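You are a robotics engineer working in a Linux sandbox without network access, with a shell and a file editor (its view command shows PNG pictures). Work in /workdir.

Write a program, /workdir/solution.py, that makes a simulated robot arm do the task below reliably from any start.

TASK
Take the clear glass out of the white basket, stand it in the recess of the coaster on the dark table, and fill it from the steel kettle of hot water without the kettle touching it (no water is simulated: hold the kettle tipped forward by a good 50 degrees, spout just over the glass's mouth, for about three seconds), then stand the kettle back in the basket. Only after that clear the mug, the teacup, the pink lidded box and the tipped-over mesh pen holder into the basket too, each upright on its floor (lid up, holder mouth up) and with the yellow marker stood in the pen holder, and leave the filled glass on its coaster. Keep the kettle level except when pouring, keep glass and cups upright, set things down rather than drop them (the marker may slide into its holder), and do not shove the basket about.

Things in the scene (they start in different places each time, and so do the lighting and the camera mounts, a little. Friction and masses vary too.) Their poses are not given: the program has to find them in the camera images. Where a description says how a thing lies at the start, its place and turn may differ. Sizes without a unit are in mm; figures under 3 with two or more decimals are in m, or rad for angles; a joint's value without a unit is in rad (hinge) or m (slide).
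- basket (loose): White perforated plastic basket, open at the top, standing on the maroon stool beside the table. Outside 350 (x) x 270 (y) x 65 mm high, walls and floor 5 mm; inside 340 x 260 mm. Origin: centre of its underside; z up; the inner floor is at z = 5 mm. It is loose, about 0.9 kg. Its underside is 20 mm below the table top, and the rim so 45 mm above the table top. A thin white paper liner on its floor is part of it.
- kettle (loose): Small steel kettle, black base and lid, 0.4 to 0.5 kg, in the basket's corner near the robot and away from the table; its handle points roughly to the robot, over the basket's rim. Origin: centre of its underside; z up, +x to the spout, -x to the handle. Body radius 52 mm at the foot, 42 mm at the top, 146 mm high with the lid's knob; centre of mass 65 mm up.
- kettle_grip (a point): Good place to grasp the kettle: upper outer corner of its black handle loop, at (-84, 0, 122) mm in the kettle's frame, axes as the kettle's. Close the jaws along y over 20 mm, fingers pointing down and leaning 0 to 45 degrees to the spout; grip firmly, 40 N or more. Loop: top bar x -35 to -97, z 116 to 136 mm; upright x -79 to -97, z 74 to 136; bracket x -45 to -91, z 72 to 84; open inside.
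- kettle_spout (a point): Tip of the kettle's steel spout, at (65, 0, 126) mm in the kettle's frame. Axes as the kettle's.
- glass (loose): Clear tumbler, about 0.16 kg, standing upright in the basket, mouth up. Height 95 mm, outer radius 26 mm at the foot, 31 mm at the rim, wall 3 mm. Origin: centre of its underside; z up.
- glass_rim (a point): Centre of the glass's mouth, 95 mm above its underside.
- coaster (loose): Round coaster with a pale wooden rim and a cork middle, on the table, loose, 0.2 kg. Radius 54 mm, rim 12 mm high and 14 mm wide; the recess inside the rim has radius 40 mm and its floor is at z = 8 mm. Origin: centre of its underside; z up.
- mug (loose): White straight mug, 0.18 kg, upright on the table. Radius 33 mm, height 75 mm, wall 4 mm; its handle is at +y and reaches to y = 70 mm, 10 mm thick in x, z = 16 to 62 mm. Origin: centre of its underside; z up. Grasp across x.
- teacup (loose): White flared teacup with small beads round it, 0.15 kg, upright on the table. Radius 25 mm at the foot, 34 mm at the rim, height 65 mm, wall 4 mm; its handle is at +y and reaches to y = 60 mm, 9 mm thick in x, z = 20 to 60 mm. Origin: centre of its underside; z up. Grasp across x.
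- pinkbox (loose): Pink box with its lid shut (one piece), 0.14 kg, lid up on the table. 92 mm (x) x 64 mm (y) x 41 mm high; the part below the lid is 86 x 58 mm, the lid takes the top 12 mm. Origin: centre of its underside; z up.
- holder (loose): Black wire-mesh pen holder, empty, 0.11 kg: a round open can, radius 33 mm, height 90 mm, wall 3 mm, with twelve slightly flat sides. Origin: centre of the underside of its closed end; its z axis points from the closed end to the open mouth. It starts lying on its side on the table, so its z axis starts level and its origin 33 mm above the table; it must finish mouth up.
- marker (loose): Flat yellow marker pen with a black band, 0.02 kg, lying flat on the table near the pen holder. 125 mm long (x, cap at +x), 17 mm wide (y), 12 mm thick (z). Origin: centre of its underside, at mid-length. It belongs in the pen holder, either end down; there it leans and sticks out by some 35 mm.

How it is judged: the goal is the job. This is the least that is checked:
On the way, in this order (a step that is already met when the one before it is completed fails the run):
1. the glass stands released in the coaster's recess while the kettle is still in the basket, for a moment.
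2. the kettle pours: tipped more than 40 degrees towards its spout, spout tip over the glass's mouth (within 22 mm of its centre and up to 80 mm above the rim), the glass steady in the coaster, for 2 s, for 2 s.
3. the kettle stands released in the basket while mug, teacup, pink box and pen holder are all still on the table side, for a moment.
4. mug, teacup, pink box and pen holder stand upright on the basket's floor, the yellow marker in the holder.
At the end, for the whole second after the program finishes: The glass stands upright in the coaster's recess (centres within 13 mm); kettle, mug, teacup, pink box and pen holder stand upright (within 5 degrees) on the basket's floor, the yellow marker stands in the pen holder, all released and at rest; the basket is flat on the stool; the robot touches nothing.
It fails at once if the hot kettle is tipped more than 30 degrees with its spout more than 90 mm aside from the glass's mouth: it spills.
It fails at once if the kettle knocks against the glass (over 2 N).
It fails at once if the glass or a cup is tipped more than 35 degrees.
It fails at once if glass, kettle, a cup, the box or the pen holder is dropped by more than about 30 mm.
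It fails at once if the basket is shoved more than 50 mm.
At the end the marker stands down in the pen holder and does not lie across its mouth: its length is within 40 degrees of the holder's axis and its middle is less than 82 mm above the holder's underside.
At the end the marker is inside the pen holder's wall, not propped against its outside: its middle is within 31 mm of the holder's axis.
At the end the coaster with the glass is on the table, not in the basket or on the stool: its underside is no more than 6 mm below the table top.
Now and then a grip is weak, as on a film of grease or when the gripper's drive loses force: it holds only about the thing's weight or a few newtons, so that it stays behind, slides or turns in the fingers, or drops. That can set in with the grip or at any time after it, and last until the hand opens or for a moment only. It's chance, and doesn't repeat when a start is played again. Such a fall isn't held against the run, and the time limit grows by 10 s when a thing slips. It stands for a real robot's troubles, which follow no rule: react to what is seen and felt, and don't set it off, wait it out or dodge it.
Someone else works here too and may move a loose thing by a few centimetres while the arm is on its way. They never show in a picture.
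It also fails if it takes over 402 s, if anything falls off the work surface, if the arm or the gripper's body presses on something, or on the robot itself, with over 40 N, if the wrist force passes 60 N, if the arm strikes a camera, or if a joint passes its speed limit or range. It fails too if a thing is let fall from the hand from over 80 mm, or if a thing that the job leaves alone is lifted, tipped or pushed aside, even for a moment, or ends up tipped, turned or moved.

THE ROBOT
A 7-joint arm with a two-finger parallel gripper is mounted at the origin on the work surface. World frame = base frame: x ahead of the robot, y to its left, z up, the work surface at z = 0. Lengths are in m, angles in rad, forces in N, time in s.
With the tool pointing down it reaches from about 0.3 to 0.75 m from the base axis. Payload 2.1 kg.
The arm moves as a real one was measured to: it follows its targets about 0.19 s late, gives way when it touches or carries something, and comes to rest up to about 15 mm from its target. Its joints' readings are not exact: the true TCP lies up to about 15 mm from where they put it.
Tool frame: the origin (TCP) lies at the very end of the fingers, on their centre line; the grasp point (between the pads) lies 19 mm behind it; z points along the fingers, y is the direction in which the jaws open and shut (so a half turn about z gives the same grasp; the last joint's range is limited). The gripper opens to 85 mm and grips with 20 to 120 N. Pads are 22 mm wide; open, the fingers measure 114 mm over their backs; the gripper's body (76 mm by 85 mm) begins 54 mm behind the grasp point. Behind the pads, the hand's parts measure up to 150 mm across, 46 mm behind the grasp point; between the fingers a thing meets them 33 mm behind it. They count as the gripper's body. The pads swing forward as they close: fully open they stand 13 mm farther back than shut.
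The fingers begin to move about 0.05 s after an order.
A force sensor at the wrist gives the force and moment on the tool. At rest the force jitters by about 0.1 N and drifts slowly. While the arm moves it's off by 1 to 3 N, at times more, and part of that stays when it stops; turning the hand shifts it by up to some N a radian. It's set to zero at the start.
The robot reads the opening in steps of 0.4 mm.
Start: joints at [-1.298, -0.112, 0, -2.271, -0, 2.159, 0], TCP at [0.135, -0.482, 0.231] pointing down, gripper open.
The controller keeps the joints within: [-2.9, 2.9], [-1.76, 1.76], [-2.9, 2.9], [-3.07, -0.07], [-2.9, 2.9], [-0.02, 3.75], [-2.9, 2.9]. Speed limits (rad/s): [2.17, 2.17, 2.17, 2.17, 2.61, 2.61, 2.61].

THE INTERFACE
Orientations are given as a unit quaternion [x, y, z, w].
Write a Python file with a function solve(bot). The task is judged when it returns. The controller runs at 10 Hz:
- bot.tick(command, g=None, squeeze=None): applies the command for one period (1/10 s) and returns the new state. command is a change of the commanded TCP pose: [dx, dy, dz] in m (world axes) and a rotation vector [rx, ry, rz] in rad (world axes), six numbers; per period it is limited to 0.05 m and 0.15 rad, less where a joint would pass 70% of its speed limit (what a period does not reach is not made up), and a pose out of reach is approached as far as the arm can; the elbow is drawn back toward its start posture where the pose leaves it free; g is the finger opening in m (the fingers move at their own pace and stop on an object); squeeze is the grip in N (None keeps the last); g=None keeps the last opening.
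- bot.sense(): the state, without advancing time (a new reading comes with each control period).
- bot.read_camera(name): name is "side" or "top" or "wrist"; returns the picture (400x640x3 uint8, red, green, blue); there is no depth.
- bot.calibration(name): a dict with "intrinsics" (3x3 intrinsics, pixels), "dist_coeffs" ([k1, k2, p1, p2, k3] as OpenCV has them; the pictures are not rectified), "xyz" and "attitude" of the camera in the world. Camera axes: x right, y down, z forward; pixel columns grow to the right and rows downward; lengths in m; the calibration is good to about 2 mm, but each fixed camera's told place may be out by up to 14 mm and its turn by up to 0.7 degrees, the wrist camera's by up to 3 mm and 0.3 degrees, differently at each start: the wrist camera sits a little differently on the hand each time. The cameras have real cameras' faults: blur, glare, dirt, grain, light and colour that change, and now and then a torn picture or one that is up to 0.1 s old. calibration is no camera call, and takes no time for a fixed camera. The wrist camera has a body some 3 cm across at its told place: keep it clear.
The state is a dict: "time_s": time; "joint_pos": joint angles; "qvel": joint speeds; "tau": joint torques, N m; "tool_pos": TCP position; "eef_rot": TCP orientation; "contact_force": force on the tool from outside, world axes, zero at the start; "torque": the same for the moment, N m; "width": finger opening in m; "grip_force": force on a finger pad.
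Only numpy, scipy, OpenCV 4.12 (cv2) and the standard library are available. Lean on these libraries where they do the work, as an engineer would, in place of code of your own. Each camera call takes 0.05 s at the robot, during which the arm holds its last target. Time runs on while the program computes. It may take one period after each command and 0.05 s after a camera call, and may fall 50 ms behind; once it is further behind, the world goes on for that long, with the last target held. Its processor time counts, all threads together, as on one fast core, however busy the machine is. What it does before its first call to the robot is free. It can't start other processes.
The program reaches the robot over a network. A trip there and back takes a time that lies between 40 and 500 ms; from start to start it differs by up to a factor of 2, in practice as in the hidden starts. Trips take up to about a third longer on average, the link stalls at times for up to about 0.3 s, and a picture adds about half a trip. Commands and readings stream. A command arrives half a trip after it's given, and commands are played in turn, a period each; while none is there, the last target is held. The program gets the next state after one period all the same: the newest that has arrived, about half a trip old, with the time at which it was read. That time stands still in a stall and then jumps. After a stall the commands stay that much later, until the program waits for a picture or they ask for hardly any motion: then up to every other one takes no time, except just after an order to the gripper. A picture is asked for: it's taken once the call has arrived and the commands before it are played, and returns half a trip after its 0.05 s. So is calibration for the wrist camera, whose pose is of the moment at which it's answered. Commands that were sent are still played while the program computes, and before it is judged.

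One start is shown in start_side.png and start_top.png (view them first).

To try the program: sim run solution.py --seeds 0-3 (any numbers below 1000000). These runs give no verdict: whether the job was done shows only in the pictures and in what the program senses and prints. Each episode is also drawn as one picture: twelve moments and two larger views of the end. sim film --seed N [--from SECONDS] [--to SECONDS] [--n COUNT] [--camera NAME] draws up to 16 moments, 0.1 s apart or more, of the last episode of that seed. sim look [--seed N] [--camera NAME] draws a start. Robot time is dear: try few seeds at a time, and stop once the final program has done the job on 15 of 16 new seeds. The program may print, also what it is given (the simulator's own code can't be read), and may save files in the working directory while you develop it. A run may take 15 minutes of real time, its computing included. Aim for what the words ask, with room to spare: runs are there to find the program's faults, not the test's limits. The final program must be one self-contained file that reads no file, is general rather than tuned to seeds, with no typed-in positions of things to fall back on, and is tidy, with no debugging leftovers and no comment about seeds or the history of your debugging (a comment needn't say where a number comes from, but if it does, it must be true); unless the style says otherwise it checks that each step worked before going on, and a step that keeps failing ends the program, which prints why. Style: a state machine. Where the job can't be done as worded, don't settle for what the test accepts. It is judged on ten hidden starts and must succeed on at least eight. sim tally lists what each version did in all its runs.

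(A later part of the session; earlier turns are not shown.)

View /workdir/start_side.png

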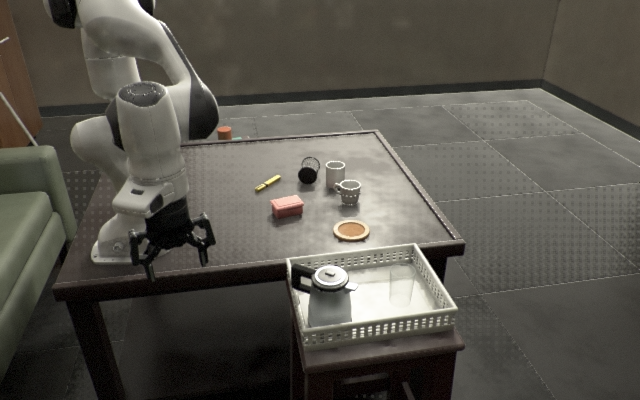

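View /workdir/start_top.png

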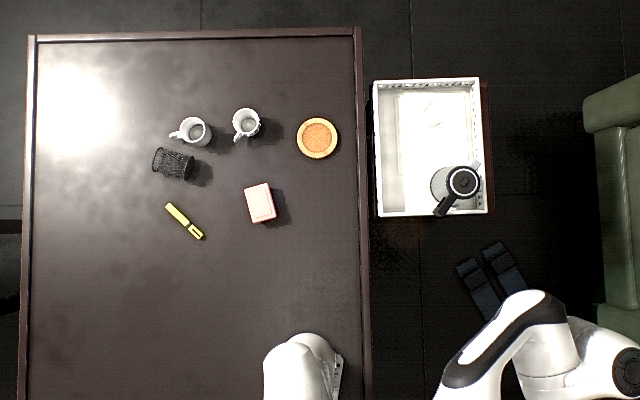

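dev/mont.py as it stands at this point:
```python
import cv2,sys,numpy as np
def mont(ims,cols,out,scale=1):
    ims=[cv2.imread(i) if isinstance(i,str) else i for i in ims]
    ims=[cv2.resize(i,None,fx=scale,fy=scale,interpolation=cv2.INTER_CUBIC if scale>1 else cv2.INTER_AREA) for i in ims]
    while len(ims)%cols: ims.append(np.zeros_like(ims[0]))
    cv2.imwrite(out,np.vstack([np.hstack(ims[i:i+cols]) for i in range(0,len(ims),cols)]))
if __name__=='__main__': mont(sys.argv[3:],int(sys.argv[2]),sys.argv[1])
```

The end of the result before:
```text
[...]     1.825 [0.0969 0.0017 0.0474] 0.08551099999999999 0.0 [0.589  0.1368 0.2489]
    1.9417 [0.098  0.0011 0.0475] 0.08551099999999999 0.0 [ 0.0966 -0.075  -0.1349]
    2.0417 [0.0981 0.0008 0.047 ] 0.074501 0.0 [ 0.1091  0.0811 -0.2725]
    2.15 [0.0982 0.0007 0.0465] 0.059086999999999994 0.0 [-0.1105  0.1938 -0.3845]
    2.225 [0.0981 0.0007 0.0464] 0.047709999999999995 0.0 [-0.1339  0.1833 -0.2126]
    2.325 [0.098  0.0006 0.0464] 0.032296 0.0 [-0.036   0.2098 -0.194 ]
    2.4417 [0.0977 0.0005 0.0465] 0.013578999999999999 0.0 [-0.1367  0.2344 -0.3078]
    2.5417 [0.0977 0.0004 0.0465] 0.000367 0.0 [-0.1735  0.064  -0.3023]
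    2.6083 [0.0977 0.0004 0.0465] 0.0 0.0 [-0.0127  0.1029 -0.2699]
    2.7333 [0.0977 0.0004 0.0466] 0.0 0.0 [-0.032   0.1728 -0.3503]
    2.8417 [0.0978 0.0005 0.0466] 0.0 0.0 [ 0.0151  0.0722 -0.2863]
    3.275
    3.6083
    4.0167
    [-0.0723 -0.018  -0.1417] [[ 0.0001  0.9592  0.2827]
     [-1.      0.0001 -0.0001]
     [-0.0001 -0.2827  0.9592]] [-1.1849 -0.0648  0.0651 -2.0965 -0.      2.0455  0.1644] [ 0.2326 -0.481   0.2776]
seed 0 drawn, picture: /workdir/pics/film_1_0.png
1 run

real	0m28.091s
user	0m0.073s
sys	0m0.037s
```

```bash
cd /workdir; mkdir -p data; cat > dev/p1.py <<'E'
import numpy as np, pickle, time, os
from scipy.spatial.transform import Rotation as Rot
np.set_printoptions(precision=4,suppress=True,linewidth=150)
def down(yaw,lean=0): return Rot.from_euler('z',yaw)*Rot.from_euler('y',-lean)*Rot.from_euler('x',np.pi)
def solve(bot):
    log=[];shots=[]
    s=bot.sense(); P=[np.array(s['tool_pos']),Rot.from_quat(s['eef_rot'])]
    def tick(d,**k):
        s=bot.tick(d,**k); log.append(dict(s,cp=P[0].copy(),cr=P[1].as_quat())); return s
    def go(p,R,v=.3,w=1.0,wait=6):
        p0,R0=P; p=np.array(p); rv=(R*R0.inv()).as_rotvec()
        n=max(3,int(np.ceil(15.7*max(np.linalg.norm(p-p0)/v,np.linalg.norm(rv)/w))))
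        a=(1-np.cos(np.pi*np.arange(n+1)/n))/2
        for i in range(n):
            P[0]=p0+a[i+1]*(p-p0);P[1]=Rot.from_rotvec(a[i+1]*rv)*R0
            tick(np.r_[(a[i+1]-a[i])*(p-p0),(a[i+1]-a[i])*rv])
        for i in range(wait): s=tick(np.zeros(6))
    def shot(c):
        im=bot.read_camera(c); cal=bot.calibration(c); s=bot.sense()
        shots.append(dict(name=c,im=im,cal=cal,s=s))
        if c=='wrist': print(round(s['time_s'],2),P[0],s['tool_pos']-P[0],(Rot.from_quat(s['eef_rot'])*P[1].inv()).as_rotvec(),s['joint_pos'],s['contact_force'])
    for c in ['top','top','side','side']: shot(c)
    go([.3,-.42,.3],down(-.8),wait=0)
    for p,R in [([.52,-.36,.30],down(0,-.15)),([.40,-.38,.2],down(-.8,.3)),([.56,-.32,.19],down(-.5)),([.58,-.30,.17],down(.6)),([.54,-.05,.2],down(0)),([.52,.16,.33],down(0,-.15)),([.56,.12,.17],down(.2)),([.50,.3,.17],down(.6)),([.36,.3,.15],down(1.2))]:
        go(p,R); shot('wrist')
    shot('top')
    go([.35,.1,.15],down(0),wait=0)
    tick(np.zeros(6),g=0.0)
    go([.35,.1,.03],down(0))
    f0=bot.sense()['contact_force'][2]
    for i in range(60):
        P[0]=P[0]+[0,0,-.001]; s=tick([0,0,-.001,0,0,0])
        if s['contact_force'][2]-f0>12: break
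    for i in range(8): s=tick(np.zeros(6))
    for l in log[-22:]: print(round(l['time_s'],2),l['cp'][2].round(4),l['tool_pos'],l['contact_force'],l['torque'])
    shot('wrist')
    n=len([f for f in os.listdir('data') if f.startswith('e')])
    pickle.dump((shots,log),open('data/e%d.pkl'%int(abs(shots[0]['cal']['xyz'][0])*1e6),'wb'))
E
time sim run dev/p1.py --seeds 0-1; ls data
```

```text
seed 0: ran (35.27 s)
  peaks (forces smoothed over 0.04 s; joint_speed as a share of its limit): {'wrist_N': 18.91, 'joint_speed': 0.49}
  printed:
    4.89 [ 0.52 -0.36  0.3 ] [-0.0002  0.0008 -0.0038] [-0.0087 -0.0111 -0.0149] [-0.7299  0.3467  0.1931 -1.4887 -0.144   1.7116 -0.5001] [-1.0805 -0.4093 -0.0196]
    7.6 [ 0.4  -0.38  0.2 ] [ 0.0022 -0.0019 -0.0046] [0.0041 0.0201 0.0164] [-0.777  -0.0635  0.0216 -2.4205 -0.0363  2.6393  0.0559] [-0.4841 -0.0743 -0.3313]
    9.73 [ 0.56 -0.32  0.19] [-0.0006  0.0018 -0.0029] [-0.0017 -0.0138 -0.0171] [-0.6144  0.3438  0.1058 -1.7955 -0.0362  2.1502  0.0218] [-0.795  -0.088  -0.1033]
    12.76 [ 0.58 -0.3   0.17] [-0.0057  0.0037 -0.001 ] [ 0.0066  0.0057 -0.0168] [-0.597   0.389   0.1341 -1.7732 -0.0566  2.1502 -1.0246] [-1.1166 -1.0543  0.0572]
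    15.37 [ 0.54 -0.05  0.2 ] [ 0.0024 -0.0042 -0.0036] [-0.0092  0.0169  0.017 ] [-0.2344  0.0719  0.141  -2.1424 -0.0258  2.1976 -0.0954] [-1.0642 -0.5187 -0.0784]
    17.88 [0.52 0.16 0.33] [ 0.001  -0.0052 -0.0043] [-0.0122 -0.0181  0.013 ] [ 0.0852  0.0601  0.1981 -1.7961  0.0117  1.7245  0.2691] [-1.2166 -0.5838 -0.0291]
    20.02 [0.56 0.12 0.17] [-0.0006  0.0015 -0.0042] [ 0.0072  0.0161 -0.0203] [ 0.1126  0.1877  0.1006 -2.074  -0.0104  2.2466  0.0384] [-1.1455 -0.5813  0.0102]
    22.34 [0.5  0.3  0.17] [-0.0057 -0.003  -0.0008] [ 0.0009  0.007  -0.019 ] [ 0.3749  0.1907  0.17   -2.0645 -0.0355  2.2467 -0.0167] [-1.087  -0.8527 -0.0677]
    24.61 [0.36 0.3  0.15] [ 0.0035 -0.0012 -0.003 ] [-0.0204  0.0045 -0.0115] [ 0.5278 -0.0565  0.1655 -2.446  -0.0049  2.3738 -0.4921] [-0.7532 -1.5129 -0.0037]
    31.16 0.001 [0.3446 0.0991 0.0092] [-1.0386 -0.3571  0.0807] [-0.0789 -0.0226  0.0244]
    31.24 -0.0 [0.3446 0.0991 0.0084] [-0.888  -0.2884  0.0477] [-0.0966 -0.0209  0.0076]
    31.37 -0.001 [0.3447 0.0991 0.0071] [-1.1696 -0.5599  0.0972] [-0.073  -0.0195 -0.0069]
    31.47 -0.002 [0.3447 0.0991 0.0061] [-1.3246 -0.3573  0.3562] [-0.0801 -0.0046 -0.0141]
    31.55 -0.003 [0.3447 0.0991 0.0053] [-0.9849 -0.4758  0.339 ] [-0.0693  0.0038 -0.001 ]
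    31.67 -0.004 [0.3447 0.0991 0.0042] [-0.9296 -0.4379  0.1665] [-0.075   0.0014  0.0157]
    31.75 -0.005 [0.3448 0.0991 0.0034] [-4.479  -1.021  10.1963] [-0.2763  0.9545  0.0289]
    31.82 -0.006 [0.3448 0.0992 0.0035] [-4.4571 -1.2552  7.9223] [-0.3007  0.9758  0.0277]
    31.82 -0.007 [0.3448 0.0992 0.0035] [-4.4571 -1.2552  7.9223] [-0.3007  0.9758  0.0277]
    32.06 -0.008 [0.3448 0.0991 0.0035] [-4.5854 -1.2303  8.0382] [-0.3022  0.9589  0.0101]
    32.16 -0.009 [0.3448 0.0992 0.0035] [-4.5435 -1.2035  8.0594] [-0.2962  0.9717  0.0244]
    32.27 -0.01 [0.3448 0.0991 0.0035] [-4.774  -1.3208  8.6261] [-0.2879  1.0095  0.0116]
    32.37 -0.011 [0.3448 0.0992 0.0034] [-5.346  -1.3934  9.9316] [-0.3485  1.1803  0.0281]
    32.46 -0.012 [0.3448 0.0992 0.0034] [-5.7409 -1.4655 11.0533] [-0.358   1.3083  0.0296]
    32.57 -0.012 [0.3448 0.0992 0.0034] [-6.3755 -1.5963 12.4385] [-0.4081  1.4758  0.0034]
    32.65 -0.012 [0.3448 0.0992 0.0034] [-6.7369 -1.8088 13.4243] [-0.4343  1.595   0.0116]
    32.77 -0.012 [0.3448 0.0992 0.0034] [-7.3992 -1.8628 15.0498] [-0.4873  1.7891  0.0071]
    32.83 -0.012 [0.3448 0.0992 0.0034] [-7.685  -1.9894 15.6107] [-0.4758  1.8767  0.0103]
    32.96 -0.012 [0.3448 0.0992 0.0034] [-8.2511 -2.0799 16.9594] [-0.5275  2.0663  0.0196]
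    33.05 -0.012 [0.3448 0.0992 0.0034] [-8.4376 -2.0416 17.5518] [-0.5106  2.087   0.017 ]
    33.17 -0.012 [0.3448 0.0992 0.0034] [-8.437  -2.0999 17.5642] [-0.5135  2.0893  0.0219]
    33.22 -0.012 [0.3448 0.0992 0.0034] [-8.4441 -2.0225 17.633 ] [-0.503   2.0911  0.0199]
    33.87 [ 0.35   0.1   -0.012] [-0.0052 -0.0008  0.0154] [-0.0006  0.0072  0.0119] [ 0.2749  0.0829  0.005  -2.8385  0.004   2.9143  0.2641] [-8.5415 -2.0504 17.5207]
seed 1: ran (38.08 s)
  peaks (forces smoothed over 0.04 s; joint_speed as a share of its limit): {'wrist_N': 18.9, 'joint_speed': 0.49}
  printed:
    5.56 [ 0.52 -0.36  0.3 ] [-0.0003  0.0006 -0.0037] [-0.0091 -0.0108 -0.0149] [-0.7297  0.3468  0.1926 -1.4885 -0.1444  1.7116 -0.5002] [0.5735 0.8757 0.0328]
    8.53 [ 0.4  -0.38  0.2 ] [ 0.0022 -0.002  -0.0046] [0.0041 0.0201 0.0164] [-0.7771 -0.0636  0.0216 -2.4205 -0.0362  2.6393  0.0559] [0.2996 0.3678 0.1427]
    10.94 [ 0.56 -0.32  0.19] [-0.0006  0.0018 -0.0029] [-0.0017 -0.0138 -0.0172] [-0.6143  0.3438  0.1056 -1.7955 -0.0362  2.1502  0.0218] [0.345  0.6322 0.1797]
    14.18 [ 0.58 -0.3   0.17] [-0.0057  0.0036 -0.001 ] [ 0.0066  0.0057 -0.0168] [-0.597   0.389   0.134  -1.7732 -0.0566  2.1502 -1.0247] [0.0732 1.2026 0.1774]
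    16.95 [ 0.54 -0.05  0.2 ] [ 0.0024 -0.0042 -0.0036] [-0.0092  0.0169  0.0169] [-0.2343  0.0719  0.1408 -2.1424 -0.0258  2.1976 -0.0954] [0.1795 0.683  0.1407]
    19.66 [0.52 0.16 0.33] [ 0.001  -0.0053 -0.0043] [-0.0122 -0.0181  0.013 ] [ 0.0854  0.06    0.1977 -1.7961  0.0118  1.7245  0.2689] [ 0.2218  0.576  -0.0404]
    22.02 [0.56 0.12 0.17] [-0.0004  0.0015 -0.0042] [ 0.0072  0.0162 -0.0203] [ 0.1127  0.1884  0.1003 -2.0731 -0.0105  2.2463  0.0383] [ 0.1739  0.9339 -0.0173]
    24.43 [0.5  0.3  0.17] [-0.0058 -0.003  -0.0008] [ 0.0009  0.0073 -0.0189] [ 0.375   0.1907  0.17   -2.0645 -0.0352  2.2463 -0.0169] [ 0.1189  1.0446 -0.0254]
    26.9 [0.36 0.3  0.15] [ 0.0035 -0.0013 -0.003 ] [-0.0204  0.0045 -0.0116] [ 0.5279 -0.0565  0.1653 -2.4461 -0.0049  2.3737 -0.4921] [-0.2414  1.333   0.0816]
    33.67 0.001 [0.3446 0.0991 0.0084] [0.338  1.1638 0.384 ] [-0.0619 -0.0507  0.0275]
    33.78 -0.0 [0.3447 0.0991 0.0074] [0.3586 0.7736 0.073 ] [-0.0477 -0.0494  0.0172]
    33.85 -0.001 [0.3447 0.0991 0.0067] [0.5435 0.8457 0.2809] [-0.0696 -0.0445  0.0126]
    33.98 -0.002 [0.3447 0.0991 0.0055] [ 0.3529  0.4804 -0.133 ] [-0.0548 -0.051   0.0194]
    34.08 -0.003 [0.3447 0.0991 0.0045] [0.3957 0.6113 0.0806] [-0.0706 -0.0293  0.0226]
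    34.17 -0.004 [0.3447 0.0991 0.0035] [-0.6211  0.4607  3.2154] [-0.0818  0.1588  0.0215]
    34.27 -0.005 [0.3448 0.0992 0.0035] [-3.2522  0.0342  8.1844] [-0.2905  0.9293  0.0221]
    34.36 -0.006 [0.3448 0.0992 0.0035] [-3.2301 -0.0344  7.9561] [-0.2834  0.905   0.0202]
    34.48 -0.007 [0.3448 0.0992 0.0035] [-3.1799  0.0315  7.9195] [-0.27    0.9372  0.006 ]
    34.58 -0.008 [0.3448 0.0992 0.0035] [-3.2191  0.0082  8.0421] [-0.2743  0.9381  0.0123]
    34.67 -0.009 [0.3448 0.0992 0.0035] [-3.3417 -0.0234  8.232 ] [-0.2777  0.9437  0.012 ]
    34.74 -0.01 [0.3448 0.0992 0.0035] [-3.572  -0.0184  9.0791] [-0.2955  1.0262  0.0346]
    34.88 -0.011 [0.3448 0.0992 0.0034] [-4.2094 -0.295  10.6843] [-0.3478  1.2261  0.0073]
    34.96 -0.012 [0.3448 0.0992 0.0034] [-4.6675 -0.4093 11.7356] [-0.3527  1.3703  0.0117]
    35.06 -0.012 [0.3448 0.0992 0.0034] [-5.2009 -0.4453 12.9179] [-0.397   1.5085  0.0063]
    35.16 -0.012 [0.3448 0.0992 0.0034] [-5.698  -0.6075 14.0412] [-0.4372  1.6482  0.0209]
    35.27 -0.012 [0.3448 0.0992 0.0034] [-6.2811 -0.6939 15.3186] [-0.4634  1.8048  0.0259]
    35.37 -0.012 [0.3448 0.0992 0.0034] [-6.7755 -0.7502 16.6165] [-0.4849  1.956   0.0249]
    35.46 -0.012 [0.3448 0.0992 0.0034] [-6.9993 -0.7779 17.3445] [-0.4839  2.0452  0.0147]
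    35.57 -0.012 [0.3448 0.0992 0.0034] [-7.2221 -0.7721 17.5201] [-0.4887  2.0497  0.0119]
    35.66 -0.012 [0.3448 0.0992 0.0034] [-7.2652 -0.767  17.5006] [-0.4886  2.0481  0.0199]
    35.77 -0.012 [0.3448 0.0992 0.0034] [-7.0589 -0.8181 17.5104] [-0.4919  2.0608  0.0049]
    36.63 [ 0.35   0.1   -0.012] [-0.0052 -0.0008  0.0154] [-0.0007  0.0071  0.012 ] [ 0.275   0.0829  0.0049 -2.8385  0.0037  2.9143  0.2643] [-7.2838 -0.748  17.5419]
seed 0 drawn, picture: /workdir/pics/film_3_0.png
seed 1 drawn, picture: /workdir/pics/film_3_1.png
2 run
e316338.pkl
e343739.pkl

real	2m6.758s
user	0m0.097s
sys	0m0.015s
```

```bash
cd /workdir; cat > dev/v.py <<'E'
import pickle,sys,cv2
sys.path.insert(0,'dev')
from mont import mont
for f,o in (('e343739','a'),('e316338','b')):
    sh,_=pickle.load(open(f'data/{f}.pkl','rb'))
    print([ (s['cal']['xyz'],s['cal']['attitude']) for s in sh[:4:2]])
    mont([s['im'][...,::-1] for s in sh if s['name']=='wrist'][:9],3,f'dev/{o}.png')
E
python3 dev/v.py
```

View /workdir/dev/a.png

View /workdir/dev/b.png

```text
[(array([ 0.343739  , -0.03631773,  1.29923525]), array([-0.70112336,  0.71026513, -0.04508393,  0.04378263])), (array([ 0.27814324, -1.27696426,  0.77127245]), array([ 0.85770552, -0.0722152 ,  0.04398394, -0.50714062]))]
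[(array([ 0.31633877, -0.02272531,  1.31394269]), array([-0.69827935,  0.71263762, -0.04492334,  0.05035344])), (array([ 0.27793312, -1.26346696,  0.7866522 ]), array([ 0.8600613 , -0.08882067,  0.03615913, -0.50109677]))]
```

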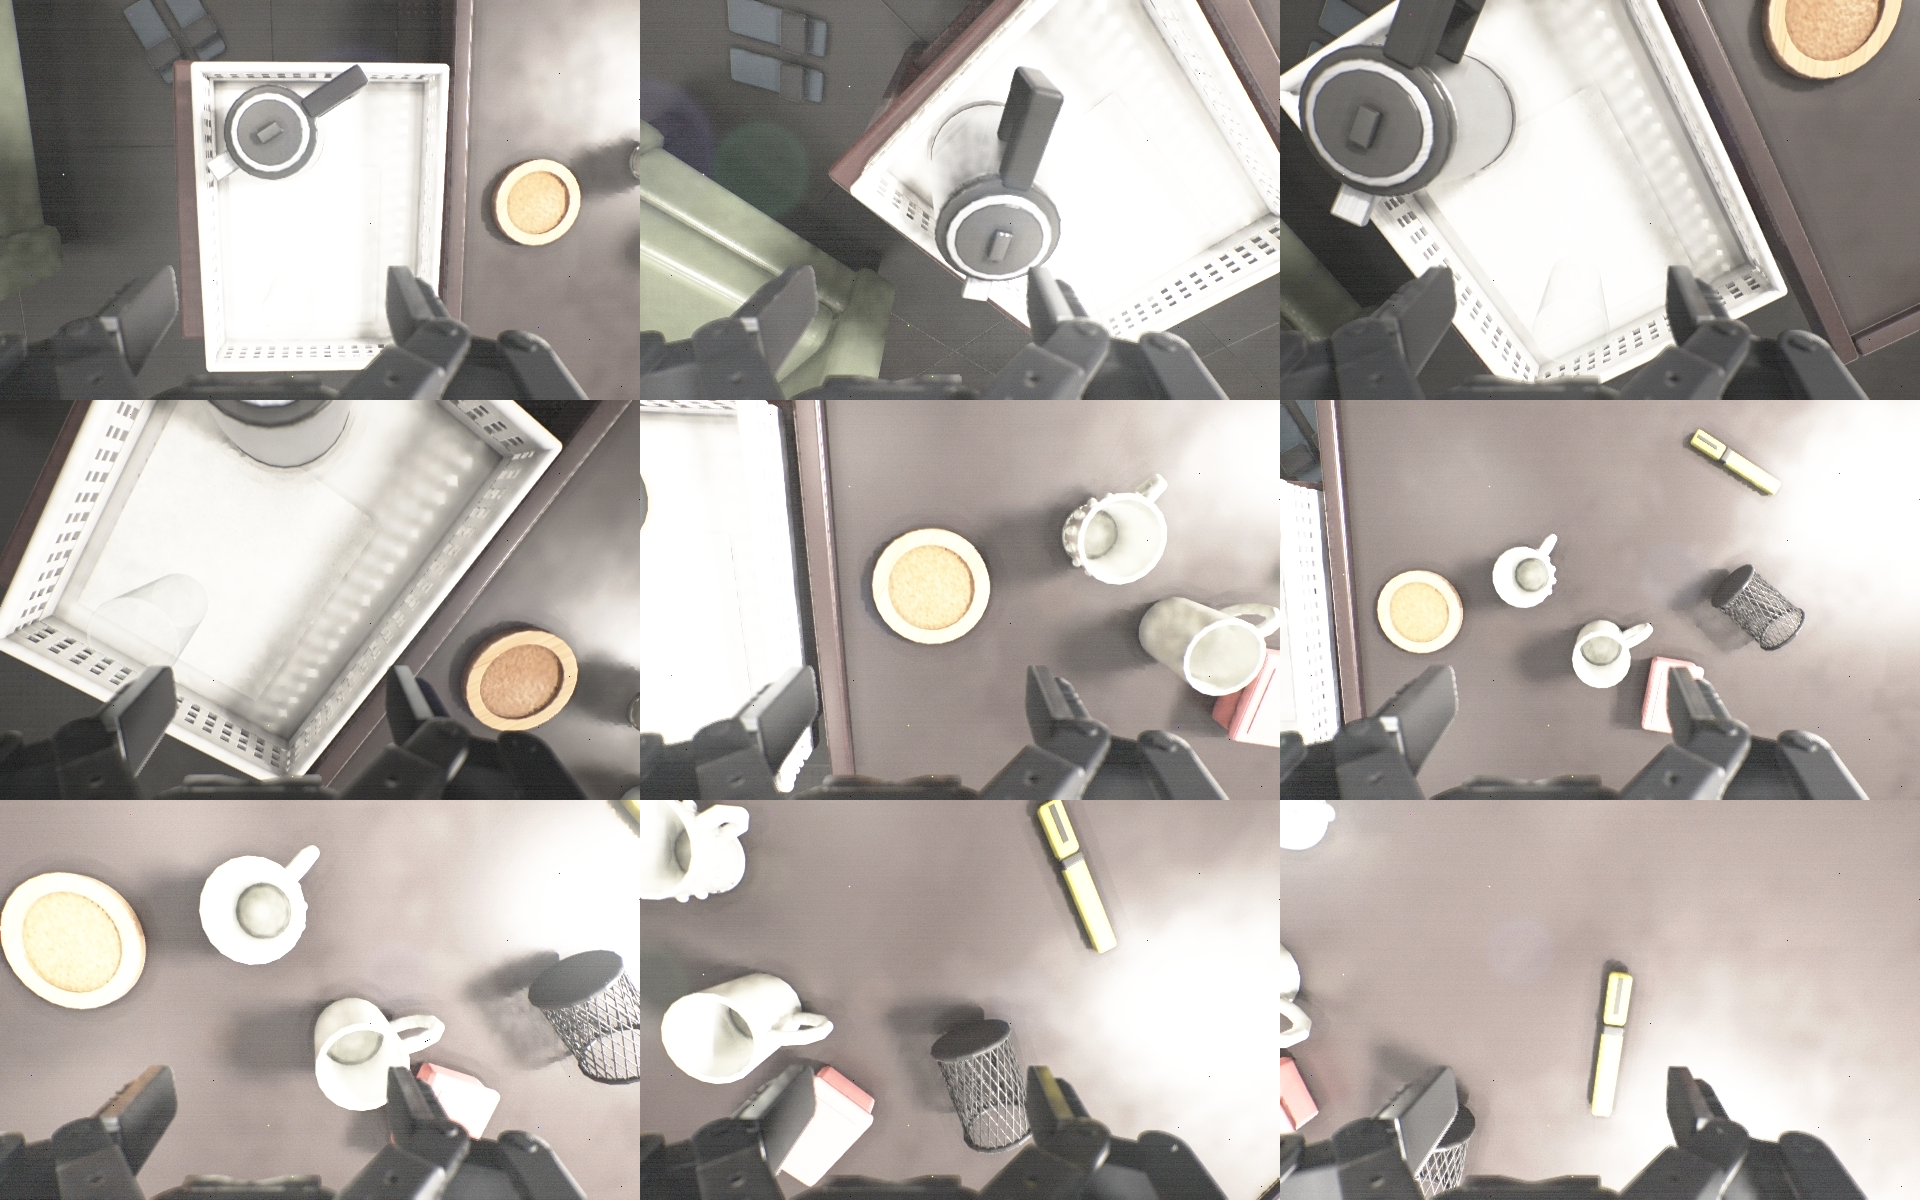

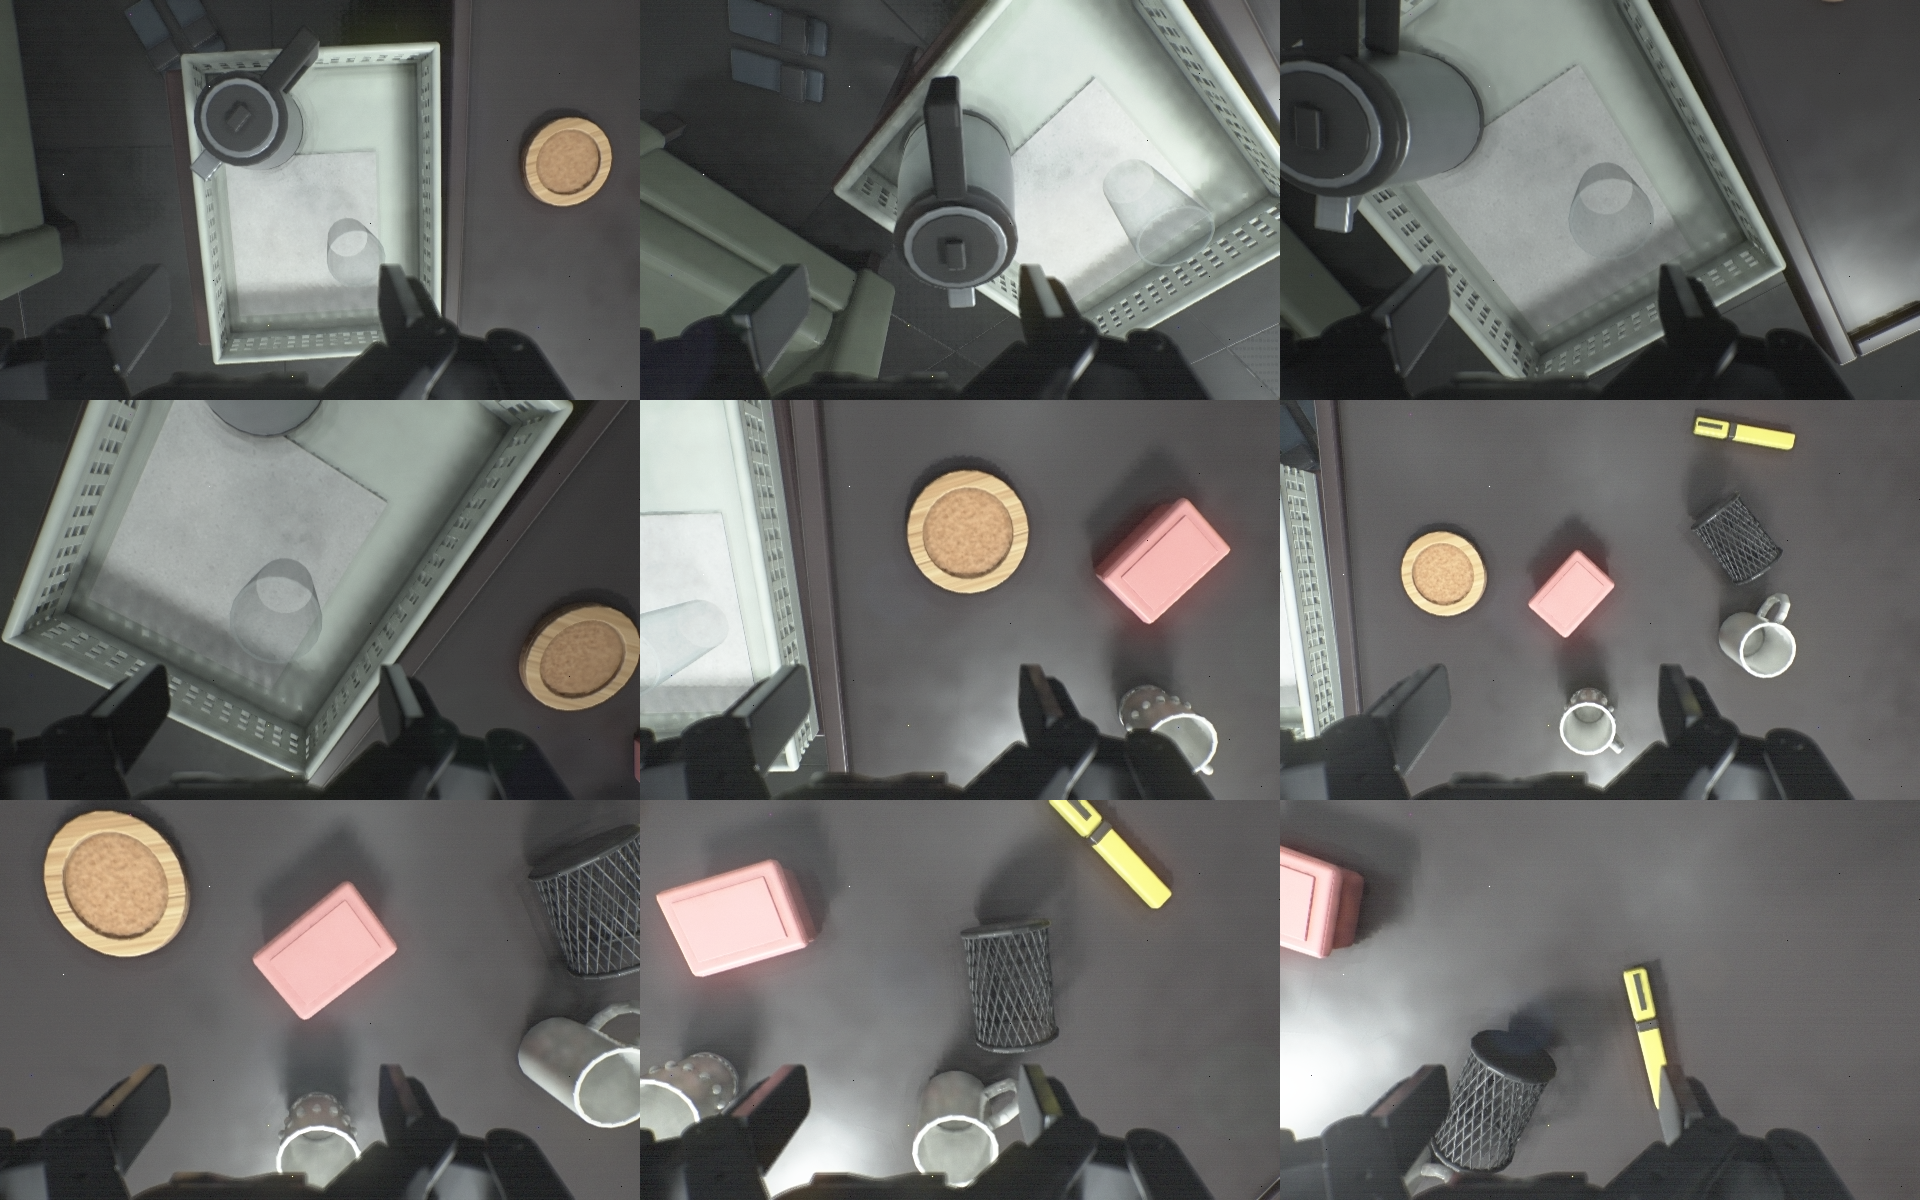

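```bash
cd /workdir; cat > dev/v.py <<'E'
import pickle,sys,cv2,numpy as np
from scipy.spatial.transform import Rotation as Rot
sys.path.insert(0,'dev')
from mont import mont
A=pickle.load(open('data/e343739.pkl','rb'))[0];B=pickle.load(open('data/e316338.pkl','rb'))[0]
for sh in A,B:
    w=[s for s in sh if s['name']=='wrist'][3]; R=Rot.from_quat(w['s']['eef_rot'])
    print(R.inv().apply(w['cal']['xyz']-w['s']['tool_pos']),(R.inv()*Rot.from_quat(w['cal']['attitude'])).as_rotvec(),w['cal']['intrinsics'].ravel())
a=[s['im'][...,::-1] for s in A if s['name']=='wrist'];b=[s['im'][...,::-1] for s in B if s['name']=='wrist']
s=[s['im'][...,::-1] for s in B if s['name']=='side'][0]
mont([a[1][60:310,230:480],b[1][70:320,200:450],a[2][0:250,0:250],b[2][0:250,0:250],a[7][150:400,220:470],a[6][30:280,190:440],b[7][50:300,220:470],cv2.resize(s[250:350,280:380],(250,250),interpolation=cv2.INTER_CUBIC)],4,'dev/a.png',2)
def ed(im):
    g=cv2.GaussianBlur(cv2.medianBlur(im,3).astype(np.float32).mean(2),(0,0),1.)
    gx=cv2.Sobel(g,-1,1,0)/8;gy=cv2.Sobel(g,-1,0,1)/8
    return np.clip(np.hypot(gx,gy)*80,0,255).astype(np.uint8)
mont([ed(np.ascontiguousarray(i)) for i in a[1:4]+b[1:4]],3,'dev/b.png')
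E
python3 dev/v.py
```

View /workdir/dev/a.png

View /workdir/dev/b.png

```text
[-0.07233178 -0.01800212 -0.14174038] [-0.22490987  0.22506516 -1.55892908] [360.05         0.         321.075        0.         359.59166667
 202.14166667   0.           0.           1.        ]
[-0.07233244 -0.01799862 -0.14173948] [-0.22490791  0.22506039 -1.55893364] [360.05         0.         321.075        0.         359.59166667
 202.14166667   0.           0.           1.        ]
```

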